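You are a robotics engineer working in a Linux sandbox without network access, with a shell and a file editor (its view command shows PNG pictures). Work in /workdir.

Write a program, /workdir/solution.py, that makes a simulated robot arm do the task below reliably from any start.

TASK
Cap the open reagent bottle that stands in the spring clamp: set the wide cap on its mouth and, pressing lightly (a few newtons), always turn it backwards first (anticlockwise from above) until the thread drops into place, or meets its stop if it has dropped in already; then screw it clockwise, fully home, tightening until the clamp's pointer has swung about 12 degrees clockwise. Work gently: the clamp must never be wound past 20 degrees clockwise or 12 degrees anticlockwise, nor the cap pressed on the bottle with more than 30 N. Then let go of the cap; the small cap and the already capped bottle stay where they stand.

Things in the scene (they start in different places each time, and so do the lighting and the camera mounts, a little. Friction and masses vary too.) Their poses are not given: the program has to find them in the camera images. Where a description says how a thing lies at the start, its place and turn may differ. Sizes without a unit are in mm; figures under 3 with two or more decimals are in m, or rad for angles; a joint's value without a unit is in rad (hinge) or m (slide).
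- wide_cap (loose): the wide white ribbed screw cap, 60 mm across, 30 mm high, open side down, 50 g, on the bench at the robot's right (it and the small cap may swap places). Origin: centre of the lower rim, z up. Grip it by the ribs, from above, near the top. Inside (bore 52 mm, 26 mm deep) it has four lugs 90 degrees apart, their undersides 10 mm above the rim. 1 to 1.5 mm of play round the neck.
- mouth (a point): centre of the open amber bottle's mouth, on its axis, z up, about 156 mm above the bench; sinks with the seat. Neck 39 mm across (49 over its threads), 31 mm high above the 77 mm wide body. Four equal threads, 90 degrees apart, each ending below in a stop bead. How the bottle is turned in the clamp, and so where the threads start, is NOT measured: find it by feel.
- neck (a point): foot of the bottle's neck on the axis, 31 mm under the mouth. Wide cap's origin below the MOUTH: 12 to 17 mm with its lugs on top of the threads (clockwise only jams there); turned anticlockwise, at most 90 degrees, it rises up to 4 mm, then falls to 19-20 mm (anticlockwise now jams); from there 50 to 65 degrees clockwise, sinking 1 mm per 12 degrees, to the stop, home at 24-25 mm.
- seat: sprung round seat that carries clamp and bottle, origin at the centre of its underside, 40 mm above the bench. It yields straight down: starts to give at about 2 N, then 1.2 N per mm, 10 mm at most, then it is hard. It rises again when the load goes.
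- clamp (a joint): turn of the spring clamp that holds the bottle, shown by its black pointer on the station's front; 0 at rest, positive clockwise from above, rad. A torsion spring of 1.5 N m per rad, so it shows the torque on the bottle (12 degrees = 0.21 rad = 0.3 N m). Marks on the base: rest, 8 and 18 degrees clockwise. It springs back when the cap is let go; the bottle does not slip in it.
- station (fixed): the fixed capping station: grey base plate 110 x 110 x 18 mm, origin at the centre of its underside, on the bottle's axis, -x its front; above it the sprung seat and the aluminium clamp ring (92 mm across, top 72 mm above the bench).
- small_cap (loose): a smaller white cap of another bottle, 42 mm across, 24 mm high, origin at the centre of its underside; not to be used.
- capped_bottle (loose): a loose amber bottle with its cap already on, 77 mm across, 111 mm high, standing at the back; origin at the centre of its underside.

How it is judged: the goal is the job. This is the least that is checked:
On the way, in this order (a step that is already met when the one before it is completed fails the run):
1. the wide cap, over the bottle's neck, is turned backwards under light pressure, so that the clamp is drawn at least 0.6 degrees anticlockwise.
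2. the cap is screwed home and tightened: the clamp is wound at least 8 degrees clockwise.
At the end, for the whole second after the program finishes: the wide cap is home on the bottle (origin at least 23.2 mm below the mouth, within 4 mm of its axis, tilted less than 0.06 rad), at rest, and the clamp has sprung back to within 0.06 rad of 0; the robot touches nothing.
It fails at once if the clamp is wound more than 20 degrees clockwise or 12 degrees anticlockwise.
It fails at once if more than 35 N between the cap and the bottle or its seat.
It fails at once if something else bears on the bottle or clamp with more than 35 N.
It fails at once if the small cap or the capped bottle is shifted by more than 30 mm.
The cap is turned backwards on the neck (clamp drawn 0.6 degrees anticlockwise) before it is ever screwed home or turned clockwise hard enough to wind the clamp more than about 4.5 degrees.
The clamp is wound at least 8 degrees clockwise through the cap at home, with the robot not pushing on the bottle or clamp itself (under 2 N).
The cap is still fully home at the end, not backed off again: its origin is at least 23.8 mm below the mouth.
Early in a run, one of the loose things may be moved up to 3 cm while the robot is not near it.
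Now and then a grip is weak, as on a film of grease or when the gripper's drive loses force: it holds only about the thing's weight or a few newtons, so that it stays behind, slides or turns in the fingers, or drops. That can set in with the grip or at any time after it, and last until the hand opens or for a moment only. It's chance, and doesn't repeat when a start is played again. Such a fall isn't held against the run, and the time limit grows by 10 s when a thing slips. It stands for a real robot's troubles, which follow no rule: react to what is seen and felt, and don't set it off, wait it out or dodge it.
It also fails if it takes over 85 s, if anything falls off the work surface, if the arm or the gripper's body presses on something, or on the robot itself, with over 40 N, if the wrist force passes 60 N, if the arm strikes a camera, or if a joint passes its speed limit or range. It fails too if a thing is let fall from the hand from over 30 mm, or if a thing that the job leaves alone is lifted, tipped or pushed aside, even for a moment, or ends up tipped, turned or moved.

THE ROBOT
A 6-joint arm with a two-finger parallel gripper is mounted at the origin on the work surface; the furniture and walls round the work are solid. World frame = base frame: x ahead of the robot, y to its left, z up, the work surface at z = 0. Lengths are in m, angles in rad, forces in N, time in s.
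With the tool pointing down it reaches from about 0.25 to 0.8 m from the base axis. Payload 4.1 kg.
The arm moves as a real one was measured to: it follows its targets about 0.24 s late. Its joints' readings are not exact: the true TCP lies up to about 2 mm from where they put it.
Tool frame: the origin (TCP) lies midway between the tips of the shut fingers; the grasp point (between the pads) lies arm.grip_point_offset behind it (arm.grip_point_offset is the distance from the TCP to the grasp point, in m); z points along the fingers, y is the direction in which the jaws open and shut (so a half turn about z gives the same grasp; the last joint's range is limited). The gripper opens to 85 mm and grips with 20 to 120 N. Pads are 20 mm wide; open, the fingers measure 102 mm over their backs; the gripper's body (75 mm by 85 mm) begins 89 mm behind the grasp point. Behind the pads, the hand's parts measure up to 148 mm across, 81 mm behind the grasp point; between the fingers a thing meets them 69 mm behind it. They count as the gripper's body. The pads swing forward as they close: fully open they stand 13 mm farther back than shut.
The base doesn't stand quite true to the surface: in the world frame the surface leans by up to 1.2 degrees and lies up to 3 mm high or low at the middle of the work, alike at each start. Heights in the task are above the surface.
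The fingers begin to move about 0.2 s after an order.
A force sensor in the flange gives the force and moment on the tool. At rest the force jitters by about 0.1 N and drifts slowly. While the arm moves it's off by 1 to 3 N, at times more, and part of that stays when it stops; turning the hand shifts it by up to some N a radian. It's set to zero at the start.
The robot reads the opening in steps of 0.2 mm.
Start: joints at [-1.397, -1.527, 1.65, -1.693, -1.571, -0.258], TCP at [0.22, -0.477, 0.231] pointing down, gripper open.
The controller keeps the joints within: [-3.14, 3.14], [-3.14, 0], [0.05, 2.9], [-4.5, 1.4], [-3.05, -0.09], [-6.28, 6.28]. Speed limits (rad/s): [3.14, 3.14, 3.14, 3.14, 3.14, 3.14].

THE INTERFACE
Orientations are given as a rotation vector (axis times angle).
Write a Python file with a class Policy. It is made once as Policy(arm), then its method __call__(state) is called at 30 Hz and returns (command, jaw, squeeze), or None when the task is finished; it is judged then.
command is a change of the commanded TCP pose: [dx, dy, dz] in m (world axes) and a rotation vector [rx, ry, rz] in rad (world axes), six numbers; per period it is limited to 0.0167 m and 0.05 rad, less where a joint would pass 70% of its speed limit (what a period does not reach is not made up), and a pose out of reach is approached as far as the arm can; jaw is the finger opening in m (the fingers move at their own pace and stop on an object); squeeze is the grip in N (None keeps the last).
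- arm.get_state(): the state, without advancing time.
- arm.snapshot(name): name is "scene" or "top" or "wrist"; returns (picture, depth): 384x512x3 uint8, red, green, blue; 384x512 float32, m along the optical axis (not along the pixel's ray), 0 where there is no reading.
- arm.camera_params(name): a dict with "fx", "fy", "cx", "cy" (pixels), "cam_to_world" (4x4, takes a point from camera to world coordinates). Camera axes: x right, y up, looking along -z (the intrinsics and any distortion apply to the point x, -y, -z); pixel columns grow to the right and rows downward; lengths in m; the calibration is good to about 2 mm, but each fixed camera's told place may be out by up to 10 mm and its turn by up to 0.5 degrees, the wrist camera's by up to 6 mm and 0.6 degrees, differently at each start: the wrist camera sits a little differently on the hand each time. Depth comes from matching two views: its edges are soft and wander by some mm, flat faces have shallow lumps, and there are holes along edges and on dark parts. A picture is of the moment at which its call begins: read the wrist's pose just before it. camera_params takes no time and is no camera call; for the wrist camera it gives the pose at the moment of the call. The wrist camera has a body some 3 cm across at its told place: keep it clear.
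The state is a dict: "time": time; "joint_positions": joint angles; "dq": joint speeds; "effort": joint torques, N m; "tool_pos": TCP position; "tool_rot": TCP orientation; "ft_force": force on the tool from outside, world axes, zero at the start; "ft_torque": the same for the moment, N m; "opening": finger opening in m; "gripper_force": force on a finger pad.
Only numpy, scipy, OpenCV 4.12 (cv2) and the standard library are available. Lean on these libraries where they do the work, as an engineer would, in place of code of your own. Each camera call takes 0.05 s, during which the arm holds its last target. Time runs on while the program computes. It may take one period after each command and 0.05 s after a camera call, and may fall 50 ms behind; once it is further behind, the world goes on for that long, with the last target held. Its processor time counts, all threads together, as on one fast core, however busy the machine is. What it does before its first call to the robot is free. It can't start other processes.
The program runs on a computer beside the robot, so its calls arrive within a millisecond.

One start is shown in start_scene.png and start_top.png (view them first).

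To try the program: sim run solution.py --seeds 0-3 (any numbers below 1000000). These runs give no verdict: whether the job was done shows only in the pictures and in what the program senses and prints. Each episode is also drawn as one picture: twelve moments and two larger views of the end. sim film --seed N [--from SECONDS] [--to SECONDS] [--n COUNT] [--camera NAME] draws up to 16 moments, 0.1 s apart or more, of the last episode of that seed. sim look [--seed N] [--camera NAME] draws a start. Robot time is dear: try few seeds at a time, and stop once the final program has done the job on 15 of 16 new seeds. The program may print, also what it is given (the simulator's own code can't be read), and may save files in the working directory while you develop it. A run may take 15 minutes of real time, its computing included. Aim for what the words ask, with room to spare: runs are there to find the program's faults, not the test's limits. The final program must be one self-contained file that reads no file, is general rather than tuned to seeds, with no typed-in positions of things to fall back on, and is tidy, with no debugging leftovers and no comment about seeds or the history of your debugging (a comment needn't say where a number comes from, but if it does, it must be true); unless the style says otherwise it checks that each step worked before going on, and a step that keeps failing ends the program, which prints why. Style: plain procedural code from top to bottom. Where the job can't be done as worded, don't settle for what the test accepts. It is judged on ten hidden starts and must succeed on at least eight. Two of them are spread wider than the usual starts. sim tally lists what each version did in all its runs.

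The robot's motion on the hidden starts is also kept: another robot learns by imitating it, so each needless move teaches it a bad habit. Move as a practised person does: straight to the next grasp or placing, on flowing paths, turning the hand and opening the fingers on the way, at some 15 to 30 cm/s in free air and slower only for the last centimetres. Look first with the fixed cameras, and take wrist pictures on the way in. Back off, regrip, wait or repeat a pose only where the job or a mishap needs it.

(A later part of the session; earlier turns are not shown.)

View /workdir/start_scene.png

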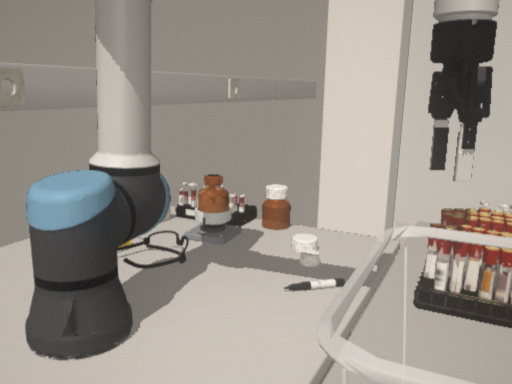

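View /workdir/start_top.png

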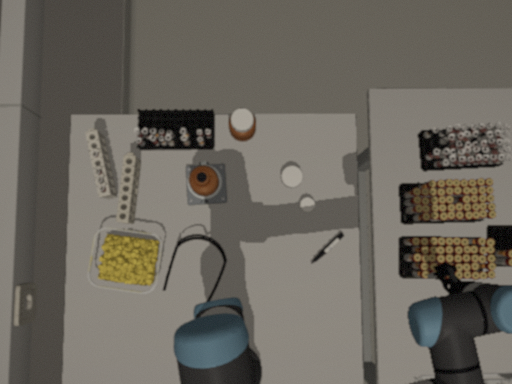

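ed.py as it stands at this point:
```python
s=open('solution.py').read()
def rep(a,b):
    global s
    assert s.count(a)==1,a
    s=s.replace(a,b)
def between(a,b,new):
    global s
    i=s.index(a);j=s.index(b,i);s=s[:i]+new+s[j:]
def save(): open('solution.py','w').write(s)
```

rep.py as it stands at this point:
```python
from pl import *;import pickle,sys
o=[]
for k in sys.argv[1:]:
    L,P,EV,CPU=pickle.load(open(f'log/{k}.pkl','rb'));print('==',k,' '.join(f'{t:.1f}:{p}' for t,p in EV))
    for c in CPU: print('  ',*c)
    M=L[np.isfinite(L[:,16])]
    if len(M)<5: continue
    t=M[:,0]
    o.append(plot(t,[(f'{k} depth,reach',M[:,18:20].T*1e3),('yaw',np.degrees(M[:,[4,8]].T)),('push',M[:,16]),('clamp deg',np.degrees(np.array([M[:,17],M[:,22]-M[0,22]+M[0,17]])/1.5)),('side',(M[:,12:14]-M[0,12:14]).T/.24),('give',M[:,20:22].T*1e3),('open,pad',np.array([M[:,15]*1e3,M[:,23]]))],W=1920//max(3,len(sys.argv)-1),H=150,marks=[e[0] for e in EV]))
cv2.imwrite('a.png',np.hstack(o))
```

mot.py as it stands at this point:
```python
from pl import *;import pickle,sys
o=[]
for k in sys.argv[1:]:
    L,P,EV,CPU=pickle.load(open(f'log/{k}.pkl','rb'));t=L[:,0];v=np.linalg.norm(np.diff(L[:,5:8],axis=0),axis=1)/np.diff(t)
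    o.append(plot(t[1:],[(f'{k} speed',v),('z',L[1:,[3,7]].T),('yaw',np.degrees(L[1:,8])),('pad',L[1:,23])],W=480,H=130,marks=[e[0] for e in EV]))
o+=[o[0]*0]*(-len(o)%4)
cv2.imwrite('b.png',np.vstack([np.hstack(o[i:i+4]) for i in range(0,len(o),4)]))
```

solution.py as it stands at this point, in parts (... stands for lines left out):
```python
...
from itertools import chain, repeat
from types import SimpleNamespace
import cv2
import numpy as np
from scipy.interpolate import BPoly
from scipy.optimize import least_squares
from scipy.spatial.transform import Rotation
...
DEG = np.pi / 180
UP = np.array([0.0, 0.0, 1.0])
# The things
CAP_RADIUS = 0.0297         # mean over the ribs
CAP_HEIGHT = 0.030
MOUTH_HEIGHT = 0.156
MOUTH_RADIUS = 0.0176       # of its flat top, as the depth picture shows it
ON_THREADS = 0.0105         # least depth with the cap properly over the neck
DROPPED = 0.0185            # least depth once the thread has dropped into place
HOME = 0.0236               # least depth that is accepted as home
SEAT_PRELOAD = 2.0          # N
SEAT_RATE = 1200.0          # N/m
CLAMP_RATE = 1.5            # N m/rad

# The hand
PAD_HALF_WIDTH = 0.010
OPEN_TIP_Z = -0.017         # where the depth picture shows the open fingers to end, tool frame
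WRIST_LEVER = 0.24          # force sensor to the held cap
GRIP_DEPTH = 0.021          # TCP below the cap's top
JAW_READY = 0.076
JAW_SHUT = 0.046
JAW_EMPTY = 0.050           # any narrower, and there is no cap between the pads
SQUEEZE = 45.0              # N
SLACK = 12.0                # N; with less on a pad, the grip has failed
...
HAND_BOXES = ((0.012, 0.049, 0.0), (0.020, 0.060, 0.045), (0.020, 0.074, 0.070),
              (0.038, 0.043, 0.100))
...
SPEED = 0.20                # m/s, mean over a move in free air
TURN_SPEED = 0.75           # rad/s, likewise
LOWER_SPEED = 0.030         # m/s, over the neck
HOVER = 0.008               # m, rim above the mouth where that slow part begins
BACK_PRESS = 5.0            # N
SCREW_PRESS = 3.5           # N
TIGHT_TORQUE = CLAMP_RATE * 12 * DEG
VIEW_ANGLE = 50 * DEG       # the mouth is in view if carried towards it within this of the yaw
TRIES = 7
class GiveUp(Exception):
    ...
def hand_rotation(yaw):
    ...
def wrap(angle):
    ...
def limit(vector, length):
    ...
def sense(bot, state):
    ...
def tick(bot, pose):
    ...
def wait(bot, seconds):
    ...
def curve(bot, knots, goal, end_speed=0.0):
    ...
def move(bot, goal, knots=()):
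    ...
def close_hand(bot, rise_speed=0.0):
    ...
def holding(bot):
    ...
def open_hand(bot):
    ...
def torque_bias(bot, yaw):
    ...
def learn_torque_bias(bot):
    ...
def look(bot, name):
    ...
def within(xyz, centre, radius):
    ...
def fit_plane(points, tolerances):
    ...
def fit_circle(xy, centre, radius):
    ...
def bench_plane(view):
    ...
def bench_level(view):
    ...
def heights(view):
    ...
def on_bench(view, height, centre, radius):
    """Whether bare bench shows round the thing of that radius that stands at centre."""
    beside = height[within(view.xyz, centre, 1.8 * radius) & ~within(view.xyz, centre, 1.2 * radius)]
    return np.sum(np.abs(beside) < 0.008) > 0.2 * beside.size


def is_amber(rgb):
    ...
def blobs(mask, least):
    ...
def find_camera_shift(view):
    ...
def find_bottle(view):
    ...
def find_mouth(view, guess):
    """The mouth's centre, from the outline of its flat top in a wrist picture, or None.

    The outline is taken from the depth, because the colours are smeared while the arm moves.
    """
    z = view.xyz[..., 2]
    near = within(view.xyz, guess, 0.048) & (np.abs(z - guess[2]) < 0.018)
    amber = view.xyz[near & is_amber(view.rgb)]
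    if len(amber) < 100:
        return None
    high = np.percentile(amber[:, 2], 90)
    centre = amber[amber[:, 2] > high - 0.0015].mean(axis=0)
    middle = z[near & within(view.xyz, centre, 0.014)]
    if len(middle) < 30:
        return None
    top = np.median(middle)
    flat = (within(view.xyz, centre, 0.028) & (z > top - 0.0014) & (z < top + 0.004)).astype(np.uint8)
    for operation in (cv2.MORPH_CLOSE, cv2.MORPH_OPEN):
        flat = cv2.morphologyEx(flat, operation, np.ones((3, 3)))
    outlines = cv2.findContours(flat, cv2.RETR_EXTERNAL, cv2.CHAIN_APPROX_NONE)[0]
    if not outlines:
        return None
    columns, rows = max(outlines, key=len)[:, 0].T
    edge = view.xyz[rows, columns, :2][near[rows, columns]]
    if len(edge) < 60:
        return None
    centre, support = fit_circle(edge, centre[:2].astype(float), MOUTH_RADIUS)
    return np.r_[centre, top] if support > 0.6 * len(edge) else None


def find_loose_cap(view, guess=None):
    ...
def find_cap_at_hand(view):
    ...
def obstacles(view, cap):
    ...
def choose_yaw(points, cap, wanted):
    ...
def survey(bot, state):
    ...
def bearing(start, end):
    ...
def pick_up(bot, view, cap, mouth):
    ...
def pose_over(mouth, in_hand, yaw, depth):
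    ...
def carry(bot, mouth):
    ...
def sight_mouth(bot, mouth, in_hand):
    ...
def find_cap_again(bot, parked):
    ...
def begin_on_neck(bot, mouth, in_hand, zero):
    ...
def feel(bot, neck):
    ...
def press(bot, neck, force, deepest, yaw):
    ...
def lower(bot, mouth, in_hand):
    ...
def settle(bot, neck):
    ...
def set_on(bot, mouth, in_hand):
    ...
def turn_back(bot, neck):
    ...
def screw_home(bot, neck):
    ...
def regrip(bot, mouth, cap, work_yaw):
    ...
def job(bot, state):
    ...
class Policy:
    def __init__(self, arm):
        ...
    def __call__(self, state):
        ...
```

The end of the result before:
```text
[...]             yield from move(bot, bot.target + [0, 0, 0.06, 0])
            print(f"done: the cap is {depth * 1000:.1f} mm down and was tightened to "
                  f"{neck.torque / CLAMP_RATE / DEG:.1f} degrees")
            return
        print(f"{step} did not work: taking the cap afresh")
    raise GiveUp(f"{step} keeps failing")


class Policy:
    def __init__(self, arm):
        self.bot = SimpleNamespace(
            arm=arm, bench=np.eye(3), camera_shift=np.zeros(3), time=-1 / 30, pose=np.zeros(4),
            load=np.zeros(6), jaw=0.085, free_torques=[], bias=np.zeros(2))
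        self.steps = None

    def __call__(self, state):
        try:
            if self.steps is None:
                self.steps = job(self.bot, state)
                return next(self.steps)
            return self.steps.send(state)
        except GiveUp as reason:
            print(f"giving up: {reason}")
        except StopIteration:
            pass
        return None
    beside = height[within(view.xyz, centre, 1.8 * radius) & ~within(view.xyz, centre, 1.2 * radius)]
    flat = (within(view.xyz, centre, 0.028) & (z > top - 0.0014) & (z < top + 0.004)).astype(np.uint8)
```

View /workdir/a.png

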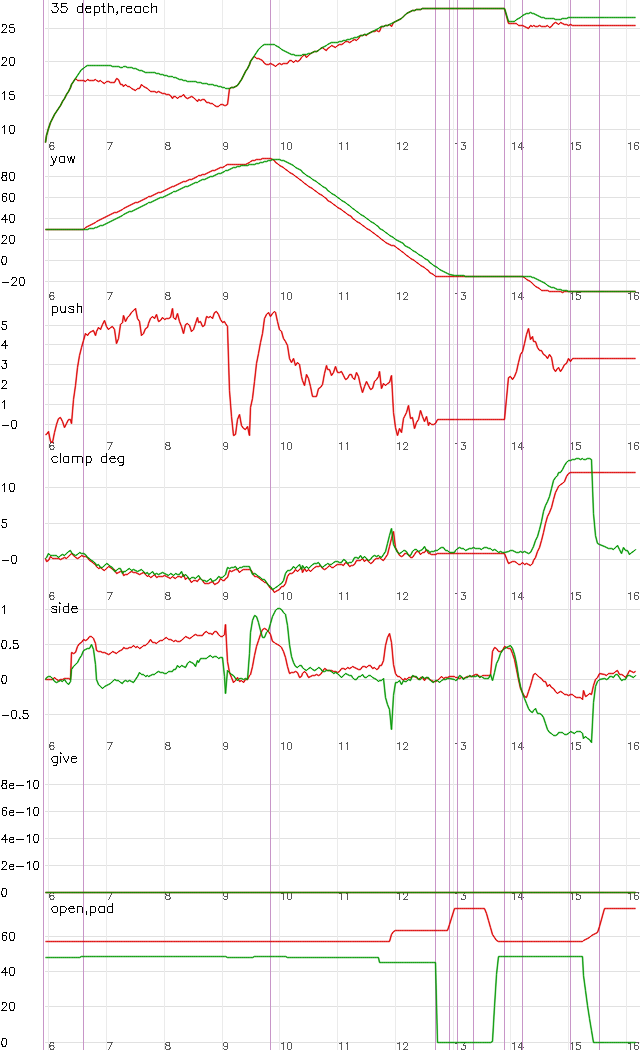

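```bash
cd /workdir; python3 - <<'E'
from ed import *
rep("HOME = 0.0236 ","HOME = 0.0238 ")
rep("""    beside = height[within(view.xyz, centre, 1.8 * radius) & ~within(view.xyz, centre, 1.2 * radius)]
    return np.sum(np.abs(beside) < 0.008) > 0.2 * beside.size""","""    ring = within(view.xyz, centre, 1.8 * radius) & ~within(view.xyz, centre, 1.2 * radius)
    return np.sum(np.abs(height[ring]) < 0.008) > 0.2 * ring.sum()""")
rep("""    flat = (within(view.xyz, centre, 0.028) & (z > top - 0.0014) & (z < top + 0.004)).astype(np.uint8)
""","""    flat = within(view.xyz, centre, 0.028) & (z > top - 0.0014) & (z < top + 0.004)
""")
rep("flat = cv2.morphologyEx(flat, operation,","flat = cv2.morphologyEx(flat.astype(np.uint8), operation,")
save()
E
sim run solution.py --seeds 1000-1007 | grep -v "drawn\|printed"; sim run solution.py --seeds 1008-1015 | grep -v "drawn\|printed"
```

```text
seed 1000: ran (13.92 s)
  peaks (forces smoothed over 0.04 s; joint_speed as a share of its limit): {'wrist_N': 13.6, 'joint_speed': 0.41}
    done: the cap is 25.4 mm down and was tightened to 12.5 degrees
seed 1001: ran (17.15 s)
  peaks (forces smoothed over 0.04 s; joint_speed as a share of its limit): {'wrist_N': 5.71, 'joint_speed': 0.4}
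    done: the cap is 24.7 mm down and was tightened to 11.8 degrees
seed 1002: ran (16.52 s)
  peaks (forces smoothed over 0.04 s; joint_speed as a share of its limit): {'wrist_N': 9.61, 'joint_speed': 0.22}
    done: the cap is 24.6 mm down and was tightened to 11.9 degrees
seed 1003: ran (17.25 s)
  peaks (forces smoothed over 0.04 s; joint_speed as a share of its limit): {'wrist_N': 8.8, 'joint_speed': 0.42}
    the cap has caught on the neck: sighting the mouth again
    done: the cap is 25.3 mm down and was tightened to 11.6 degrees
seed 1004: ran (14.25 s)
  peaks (forces smoothed over 0.04 s; joint_speed as a share of its limit): {'wrist_N': 8.92, 'joint_speed': 0.23}
    done: the cap is 24.2 mm down and was tightened to 12.3 degrees
seed 1005: ran (16.02 s)
  peaks (forces smoothed over 0.04 s; joint_speed as a share of its limit): {'wrist_N': 10.39, 'joint_speed': 0.22}
    done: the cap is 25.4 mm down and was tightened to 12.1 degrees
seed 1006: ran (16.25 s)
  peaks (forces smoothed over 0.04 s; joint_speed as a share of its limit): {'wrist_N': 15.13, 'joint_speed': 0.32}
    done: the cap is 25.2 mm down and was tightened to 12.0 degrees
seed 1007: ran (17.15 s)
  peaks (forces smoothed over 0.04 s; joint_speed as a share of its limit): {'wrist_N': 10.98, 'joint_speed': 0.22}
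    turning the cap back did not work: taking the cap afresh
    done: the cap is 25.3 mm down and was tightened to 12.0 degrees
8 run
seed 1008: ran (13.65 s)
  peaks (forces smoothed over 0.04 s; joint_speed as a share of its limit): {'wrist_N': 11.0, 'joint_speed': 0.26}
    done: the cap is 25.0 mm down and was tightened to 11.5 degrees
seed 1009: ran (13.38 s)
  peaks (forces smoothed over 0.04 s; joint_speed as a share of its limit): {'wrist_N': 15.4, 'joint_speed': 0.26}
    done: the cap is 24.6 mm down and was tightened to 11.6 degrees
seed 1010: ran (14.72 s)
  peaks (forces smoothed over 0.04 s; joint_speed as a share of its limit): {'wrist_N': 9.41, 'joint_speed': 0.28}
    done: the cap is 25.3 mm down and was tightened to 11.5 degrees
seed 1011: ran (14.98 s)
  peaks (forces smoothed over 0.04 s; joint_speed as a share of its limit): {'wrist_N': 9.87, 'joint_speed': 0.23}
    done: the cap is 24.7 mm down and was tightened to 11.3 degrees
seed 1012: ran (14.48 s)
  peaks (forces smoothed over 0.04 s; joint_speed as a share of its limit): {'wrist_N': 5.75, 'joint_speed': 0.25}
    done: the cap is 25.1 mm down and was tightened to 12.0 degrees
seed 1013: ran (15.88 s)
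  peaks (forces smoothed over 0.04 s; joint_speed as a share of its limit): {'wrist_N': 8.62, 'joint_speed': 0.23}
    done: the cap is 25.1 mm down and was tightened to 11.5 degrees
seed 1014: ran (14.68 s)
  peaks (forces smoothed over 0.04 s; joint_speed as a share of its limit): {'wrist_N': 9.92, 'joint_speed': 0.22}
    done: the cap is 25.3 mm down and was tightened to 12.0 degrees
seed 1015: ran (16.08 s)
  peaks (forces smoothed over 0.04 s; joint_speed as a share of its limit): {'wrist_N': 9.18, 'joint_speed': 0.4}
    done: the cap is 24.9 mm down and was tightened to 12.1 degrees
8 run
```

```bash
cd /workdir; python3 - <<'E'
import cv2,glob,numpy as np
I=[cv2.imread(glob.glob(f'pics/film_*_{k}.png')[0])[675:] for k in range(1000,1016)]
I=[np.hstack([cv2.resize(i[100:350,200:420],(220,250)),i[100:350,780:1040]]) for i in I]
cv2.imwrite('c.png',np.vstack([np.hstack(I[i:i+4]) for i in range(0,16,4)]))
E
cat solution.py devtail.py > dev.py; for s in 1000 1001 1003; do sim run dev.py --seeds $s-$s | grep -v "drawn\|printed"; done; python3 rep.py 36 37 38; python3 mot.py 36 37 38
```

View /workdir/c.png

View /workdir/a.png

View /workdir/b.png

```text
seed 1000: ran (13.92 s)
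  peaks (forces smoothed over 0.04 s; joint_speed as a share of its limit): {'wrist_N': 13.6, 'joint_speed': 0.41}
    done: the cap is 25.4 mm down and was tightened to 12.5 degrees
    log 36
1 run
seed 1001: ran (17.15 s)
  peaks (forces smoothed over 0.04 s; joint_speed as a share of its limit): {'wrist_N': 5.71, 'joint_speed': 0.4}
    done: the cap is 24.7 mm down and was tightened to 11.8 degrees
    log 37
1 run
seed 1003: ran (17.25 s)
  peaks (forces smoothed over 0.04 s; joint_speed as a share of its limit): {'wrist_N': 8.8, 'joint_speed': 0.42}
    the cap has caught on the neck: sighting the mouth again
    done: the cap is 25.3 mm down and was tightened to 11.6 degrees
    log 38
1 run
== 36 0.0:pick_up 2.6:pick_up/close_hand 3.1:carry 5.9:set_on/lower 6.7:set_on/settle 7.2:turn_back 8.6:screw_home 11.5:open_hand 12.0:move
   -0.03 find_bottle 13 [475.1000061035156, 157.10000610351562, 148.5]
   -0.03 find_loose_cap 17 [361.7, -287.9, 23.4]
   -0.03 choose_yaw 1 0.6231409458833786
   1.02 find_loose_cap 8 [381.7, -297.8, 21.1]
   1.02 choose_yaw 1 0.7976738710828116
   1.63 find_loose_cap 14 [382.4, -298.6, 21.2]
   1.63 choose_yaw 1 0.9722067962822446
   1.95 find_loose_cap 13 [382.0, -298.0, 21.1]
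   2.13 find_loose_cap 14 [382.2, -298.2, 21.0]
   5.22 find_mouth 10 [468.2, 152.3, 146.6]
   5.22 find_cap_at_hand 7 [0.6, 0.2, -19.2]
   5.43 find_mouth 11 [468.8, 152.4, 146.4]
   5.43 find_cap_at_hand 12 [0.5, 0.1, -19.2]
   5.58 find_mouth 16 [469.3, 152.7, 146.3]
   5.58 find_cap_at_hand 16 [0.5, 0.2, -19.2]
   12.0 find_cap_at_hand 10 [0.6, 0.5, -21.0]
== 37 0.0:pick_up 3.6:pick_up/close_hand 4.2:carry 6.8:set_on/lower 7.6:set_on/settle 8.0:turn_back 12.0:screw_home 14.6:open_hand 15.2:move
   -0.03 find_bottle 12 [496.1000061035156, -76.5999984741211, 150.60000610351562]
   -0.03 find_loose_cap 25 [557.4, -204.3, 24.7]
   -0.03 choose_yaw 1 0.6217798983704775
   1.75 find_loose_cap 11 [563.9, -168.5, 20.9]
   1.75 choose_yaw 1 -0.5999505780255531
   2.27 find_loose_cap 13 [565.6, -170.2, 22.1]
   2.27 choose_yaw 1 -0.5999505780255531
   2.58 find_loose_cap 14 [565.5, -169.9, 22.8]
   2.77 find_loose_cap 15 [565.9, -169.8, 22.9]
   5.45 find_mouth 18 [498.8, -69.9, 148.9]
   5.45 find_cap_at_hand 15 [1.6, 0.4, -19.6]
   5.77 find_mouth 10 [498.3, -70.4, 148.8]
   5.77 find_cap_at_hand 9 [1.5, 0.4, -19.7]
   6.12 find_mouth 9 [498.9, -70.1, 148.7]
   6.12 find_cap_at_hand 9 [1.6, 0.3, -19.6]
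   15.23 find_cap_at_hand 19 [1.9, 0.8, -21.3]
== 38 0.0:pick_up 3.5:pick_up/close_hand 4.1:carry 6.8:set_on/lower 7.5:set_on/settle 7.6:set_on/sight_mouth/move 8.3:set_on/sight_mouth/wait 8.6:set_on/sight_mouth/move 9.2:set_on/lower 10.0:set_on/settle 10.5:turn_back 12.1:screw_home 14.8:open_hand 15.3:move
   -0.03 find_bottle 15 [461.5, 145.5, 146.1999969482422]
   -0.03 find_loose_cap 18 [527.4, -251.6, 18.9]
   -0.03 choose_yaw 1 1.3860916469490316
   1.85 find_loose_cap 9 [533.4, -283.6, 21.6]
   1.85 choose_yaw 1 2.0842233477467635
   2.43 find_loose_cap 20 [533.3, -285.7, 21.5]
   2.43 choose_yaw 1 2.0842233477467635
   2.78 find_loose_cap 13 [533.9, -286.8, 21.7]
   3.03 find_loose_cap 11 [534.8, -286.6, 21.7]
   6.08 find_mouth 32 [454.6, 139.7, 146.8]
   6.08 find_cap_at_hand 11 [0.3, -0.3, -19.3]
   6.27 find_mouth 13 [455.5, 140.1, 146.8]
   6.27 find_cap_at_hand 11 [0.4, -0.5, -19.3]
   6.42 find_mouth 10 [455.7, 140.1, 146.8]
   6.42 find_cap_at_hand 11 [0.3, -0.2, -19.3]
   7.6 find_cap_at_hand 11 [0.4, -0.3, -19.4]
   8.58 find_mouth 17 [456.2, 140.2, 147.0]
   15.33 find_cap_at_hand 11 [1.1, 0.1, -20.7]
```

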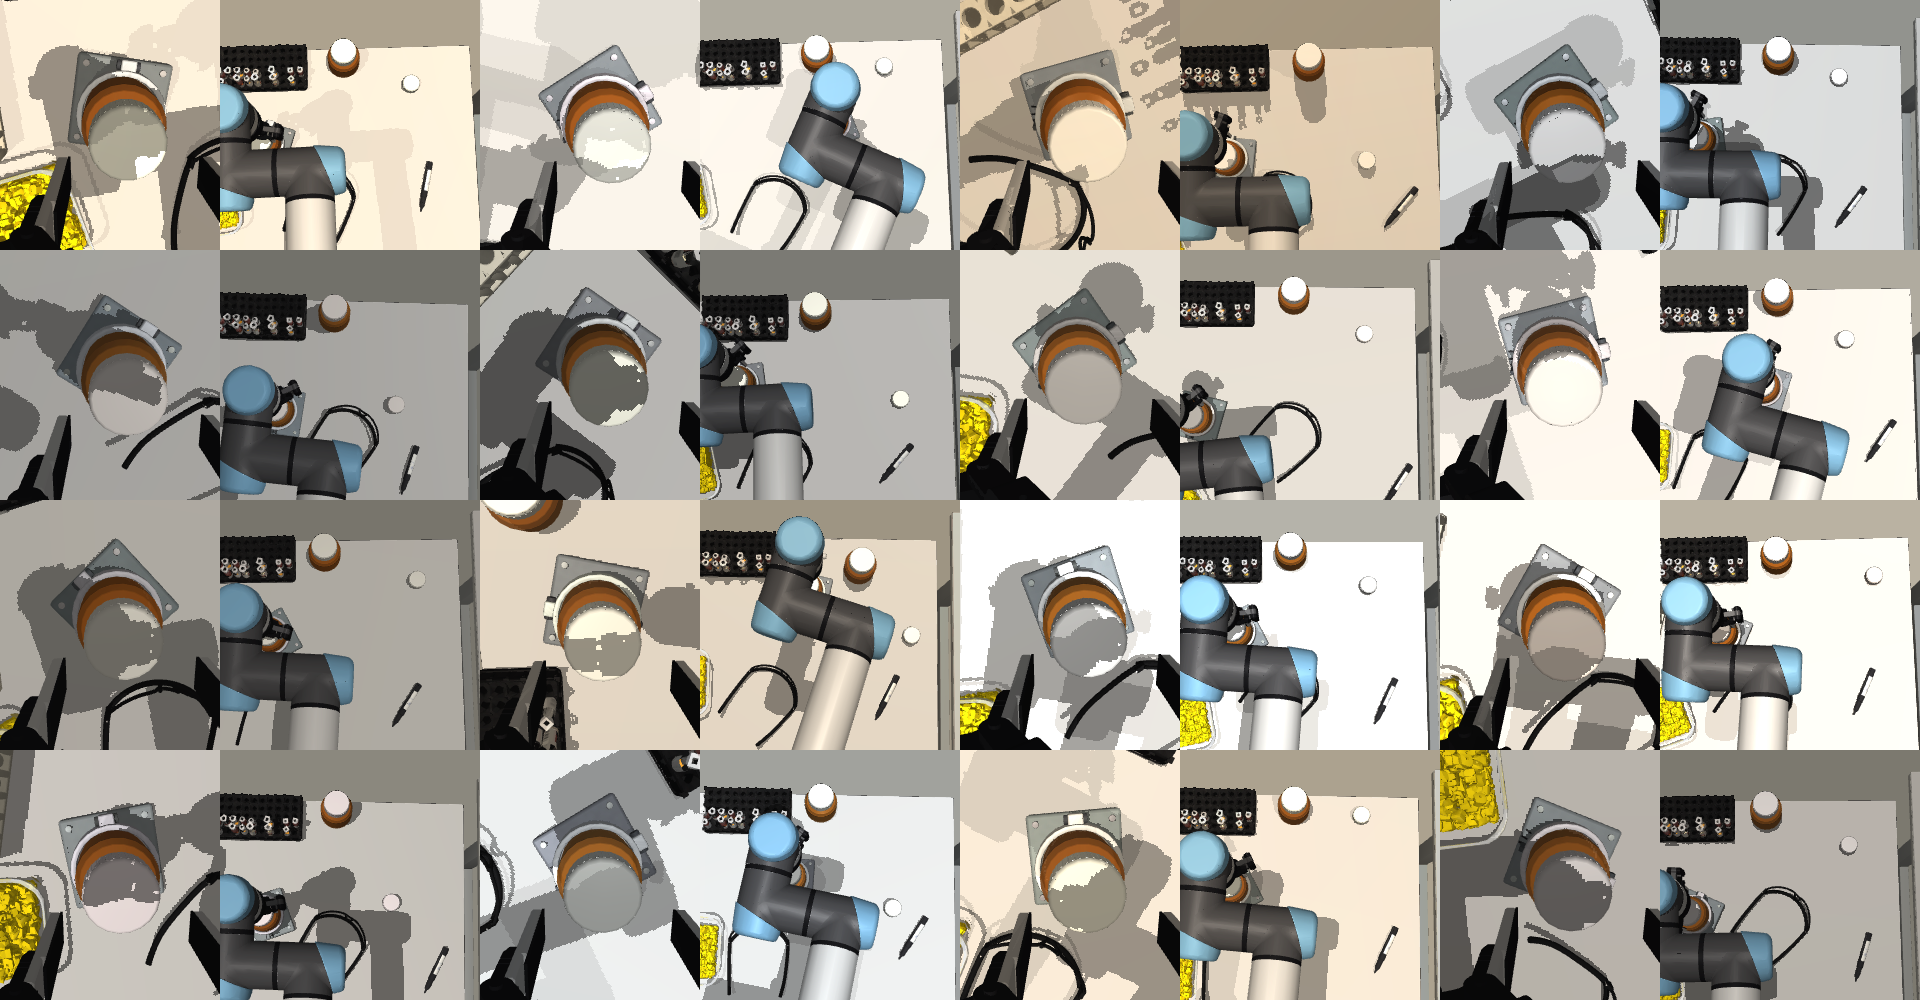

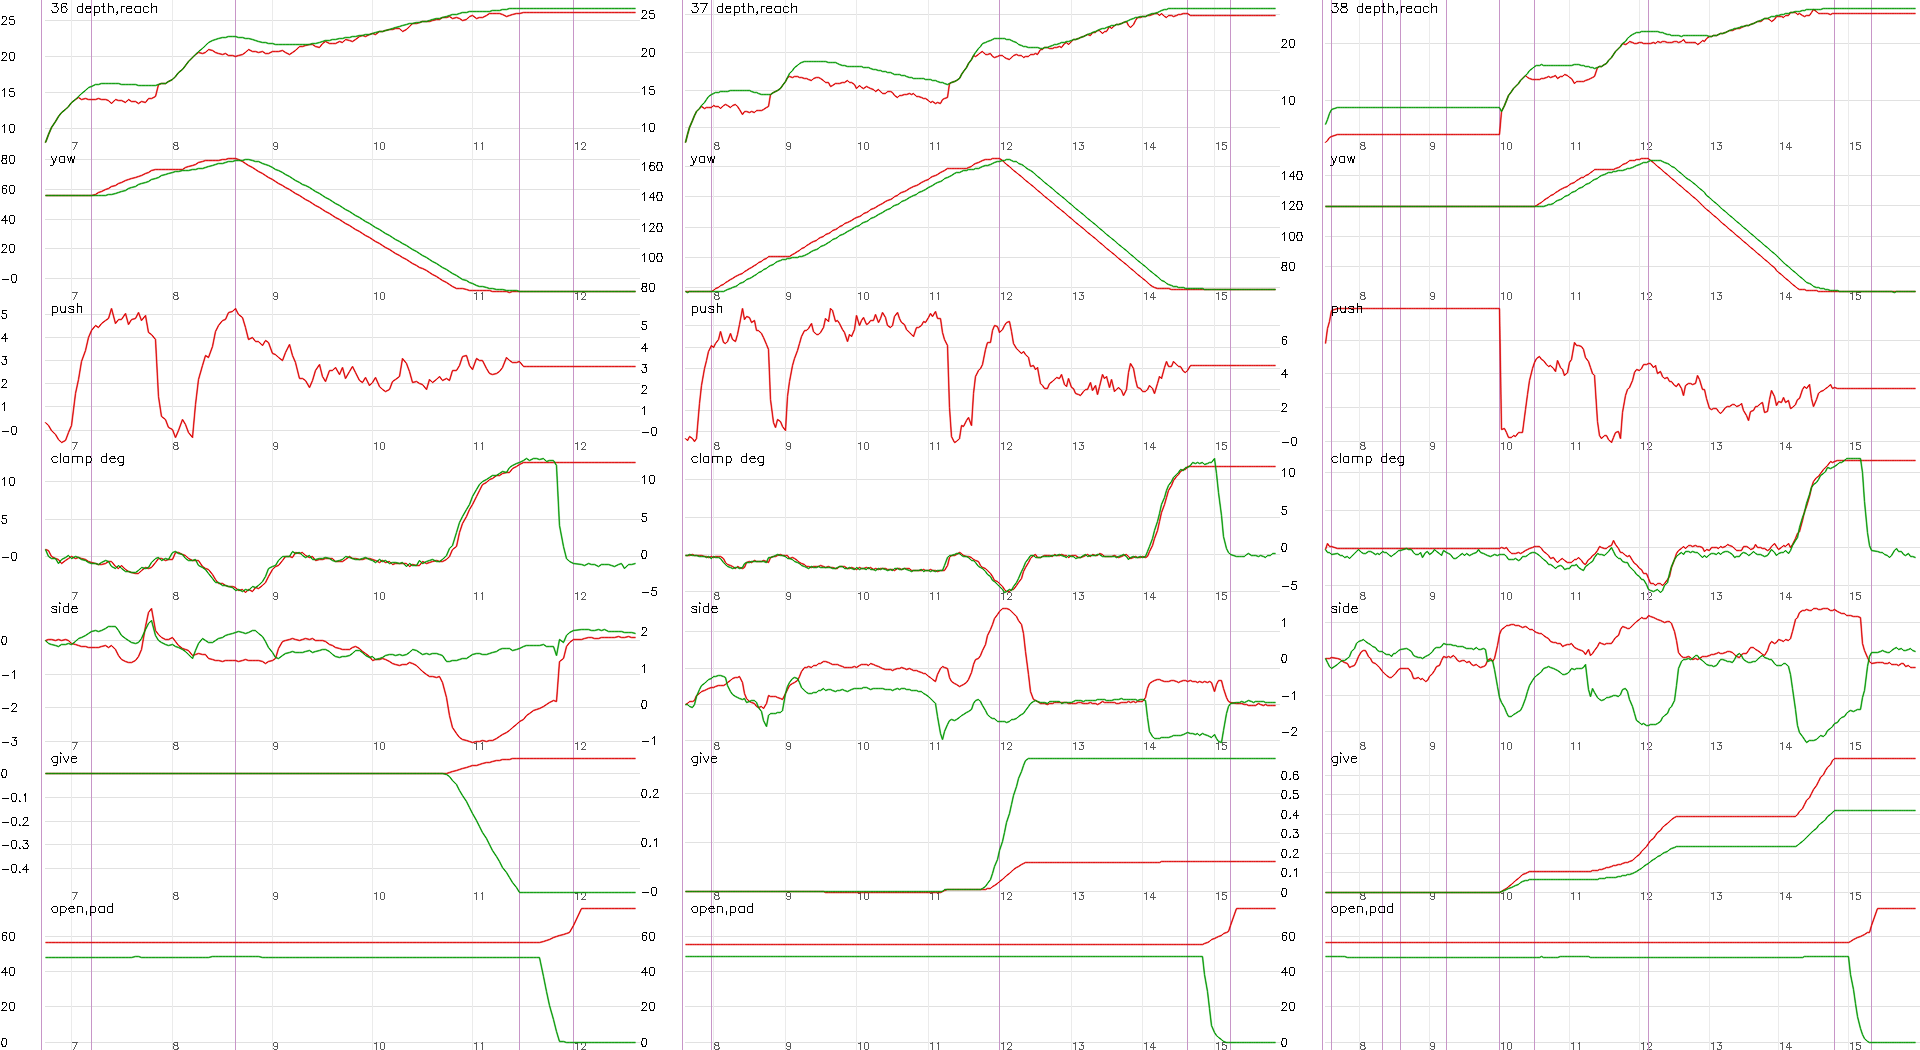

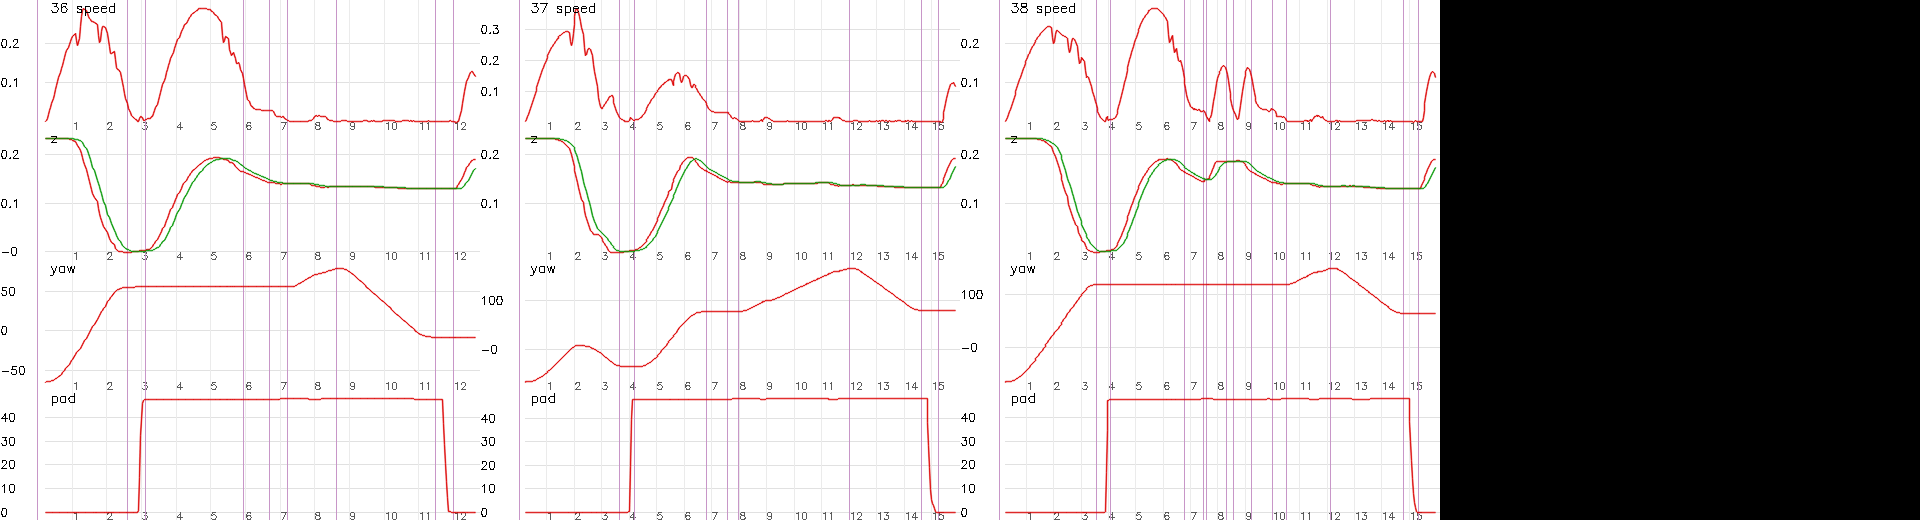

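```bash
cd /workdir; sim film --seed 1007 --from 6.5 --to 12.5 --n 16 --camera wrist; cp $(ls -t pics/part_*1007.png | head -1) a.png; sim tally solution.py; mkdir -p dev; mv data ex ex2 log dev_*.py dev.py devtail.py ed.py ex*.py grab.py inj*.py mot.py off.py pl.py rep.py v*.py b.png c.png dev/; ls
```

View /workdir/a.png

```text
picture: /workdir/pics/part_1_1007.png
versions 1-10: 37 runs
version 11, dev_d.py: 1 runs, on seeds 14; peak wrist force 9 N, highest fall 0 mm, largest shift of a thing to be left alone 0 mm
version 12, dev_a.py: 1 runs, on seeds 15; peak wrist force 14 N, highest fall 0 mm, largest shift of a thing to be left alone 0 mm
version 13, dev_b.py: 1 runs, on seeds 16; peak wrist force 6 N, highest fall 0 mm, largest shift of a thing to be left alone 0 mm
version 14, dev_c.py: 1 runs, on seeds 17; peak wrist force 9 N, highest fall 0 mm, largest shift of a thing to be left alone 0 mm
version 15, dev_d.py: 1 runs, on seeds 18; peak wrist force 9 N, highest fall 0 mm, largest shift of a thing to be left alone 0 mm
version 16, dev.py: 8 runs, on seeds 20-27; peak wrist force 12 N, highest fall 0 mm, largest shift of a thing to be left alone 0 mm
version 17, dev_d.py: 1 runs, on seeds 28; peak wrist force 9 N, highest fall 0 mm, largest shift of a thing to be left alone 0 mm
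version 18, dev_e.py: 1 runs, on seeds 29; peak wrist force 15 N, highest fall 73 mm, largest shift of a thing to be left alone 0 mm
version 19, dev_e.py: 2 runs, on seeds 30-31; peak wrist force 14 N, highest fall 89 mm, largest shift of a thing to be left alone 1 mm
version 20, dev_d.py: 1 runs, on seeds 32; peak wrist force 15 N, highest fall 0 mm, largest shift of a thing to be left alone 0 mm
version 21, solution.py as it stands: 16 runs, on seeds 1000-1015; peak wrist force 15 N, highest fall 0 mm, largest shift of a thing to be left alone 0 mm
version 22, dev.py: 3 runs, on seeds 1000-1001,1003; peak wrist force 14 N, highest fall 0 mm, largest shift of a thing to be left alone 0 mm
a.png
dev
pics
solution.py
start_scene.png
start_top.png
```

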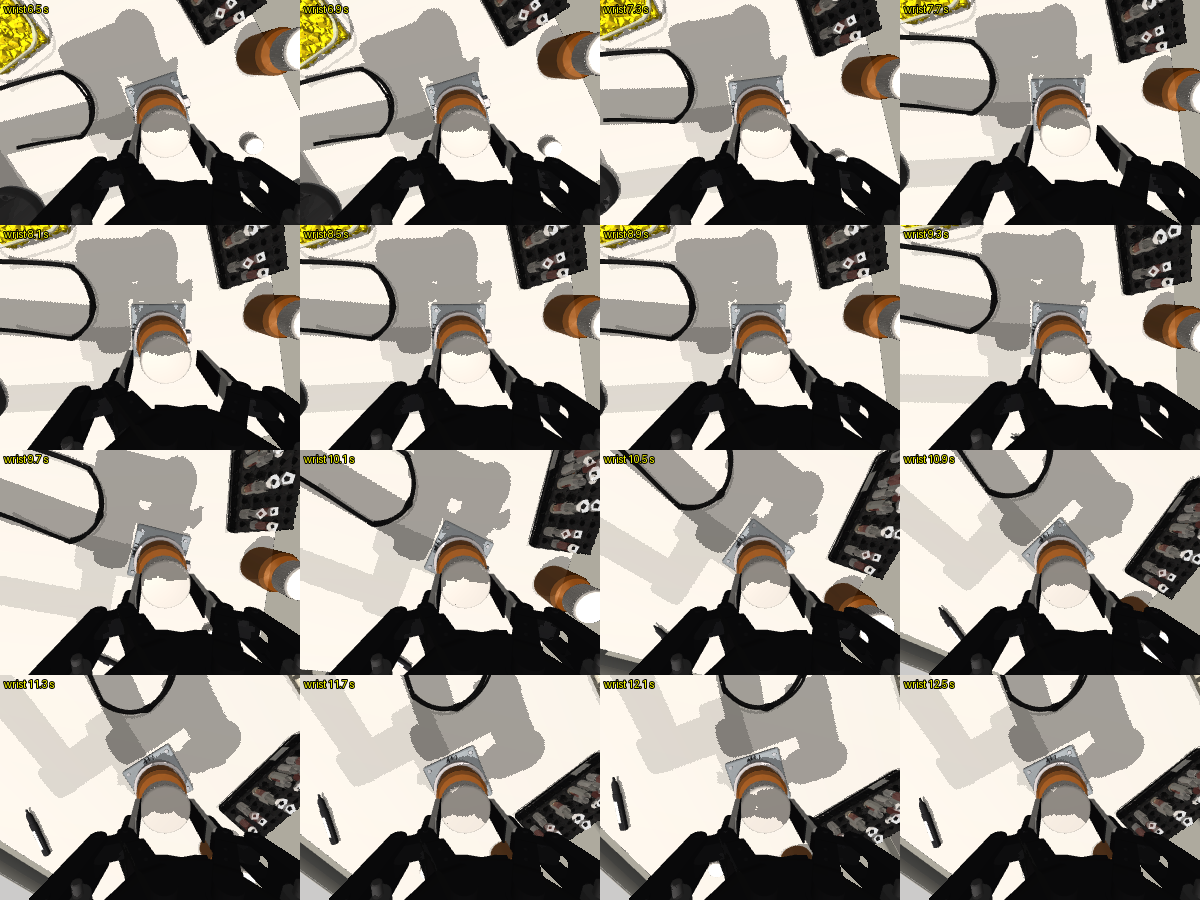

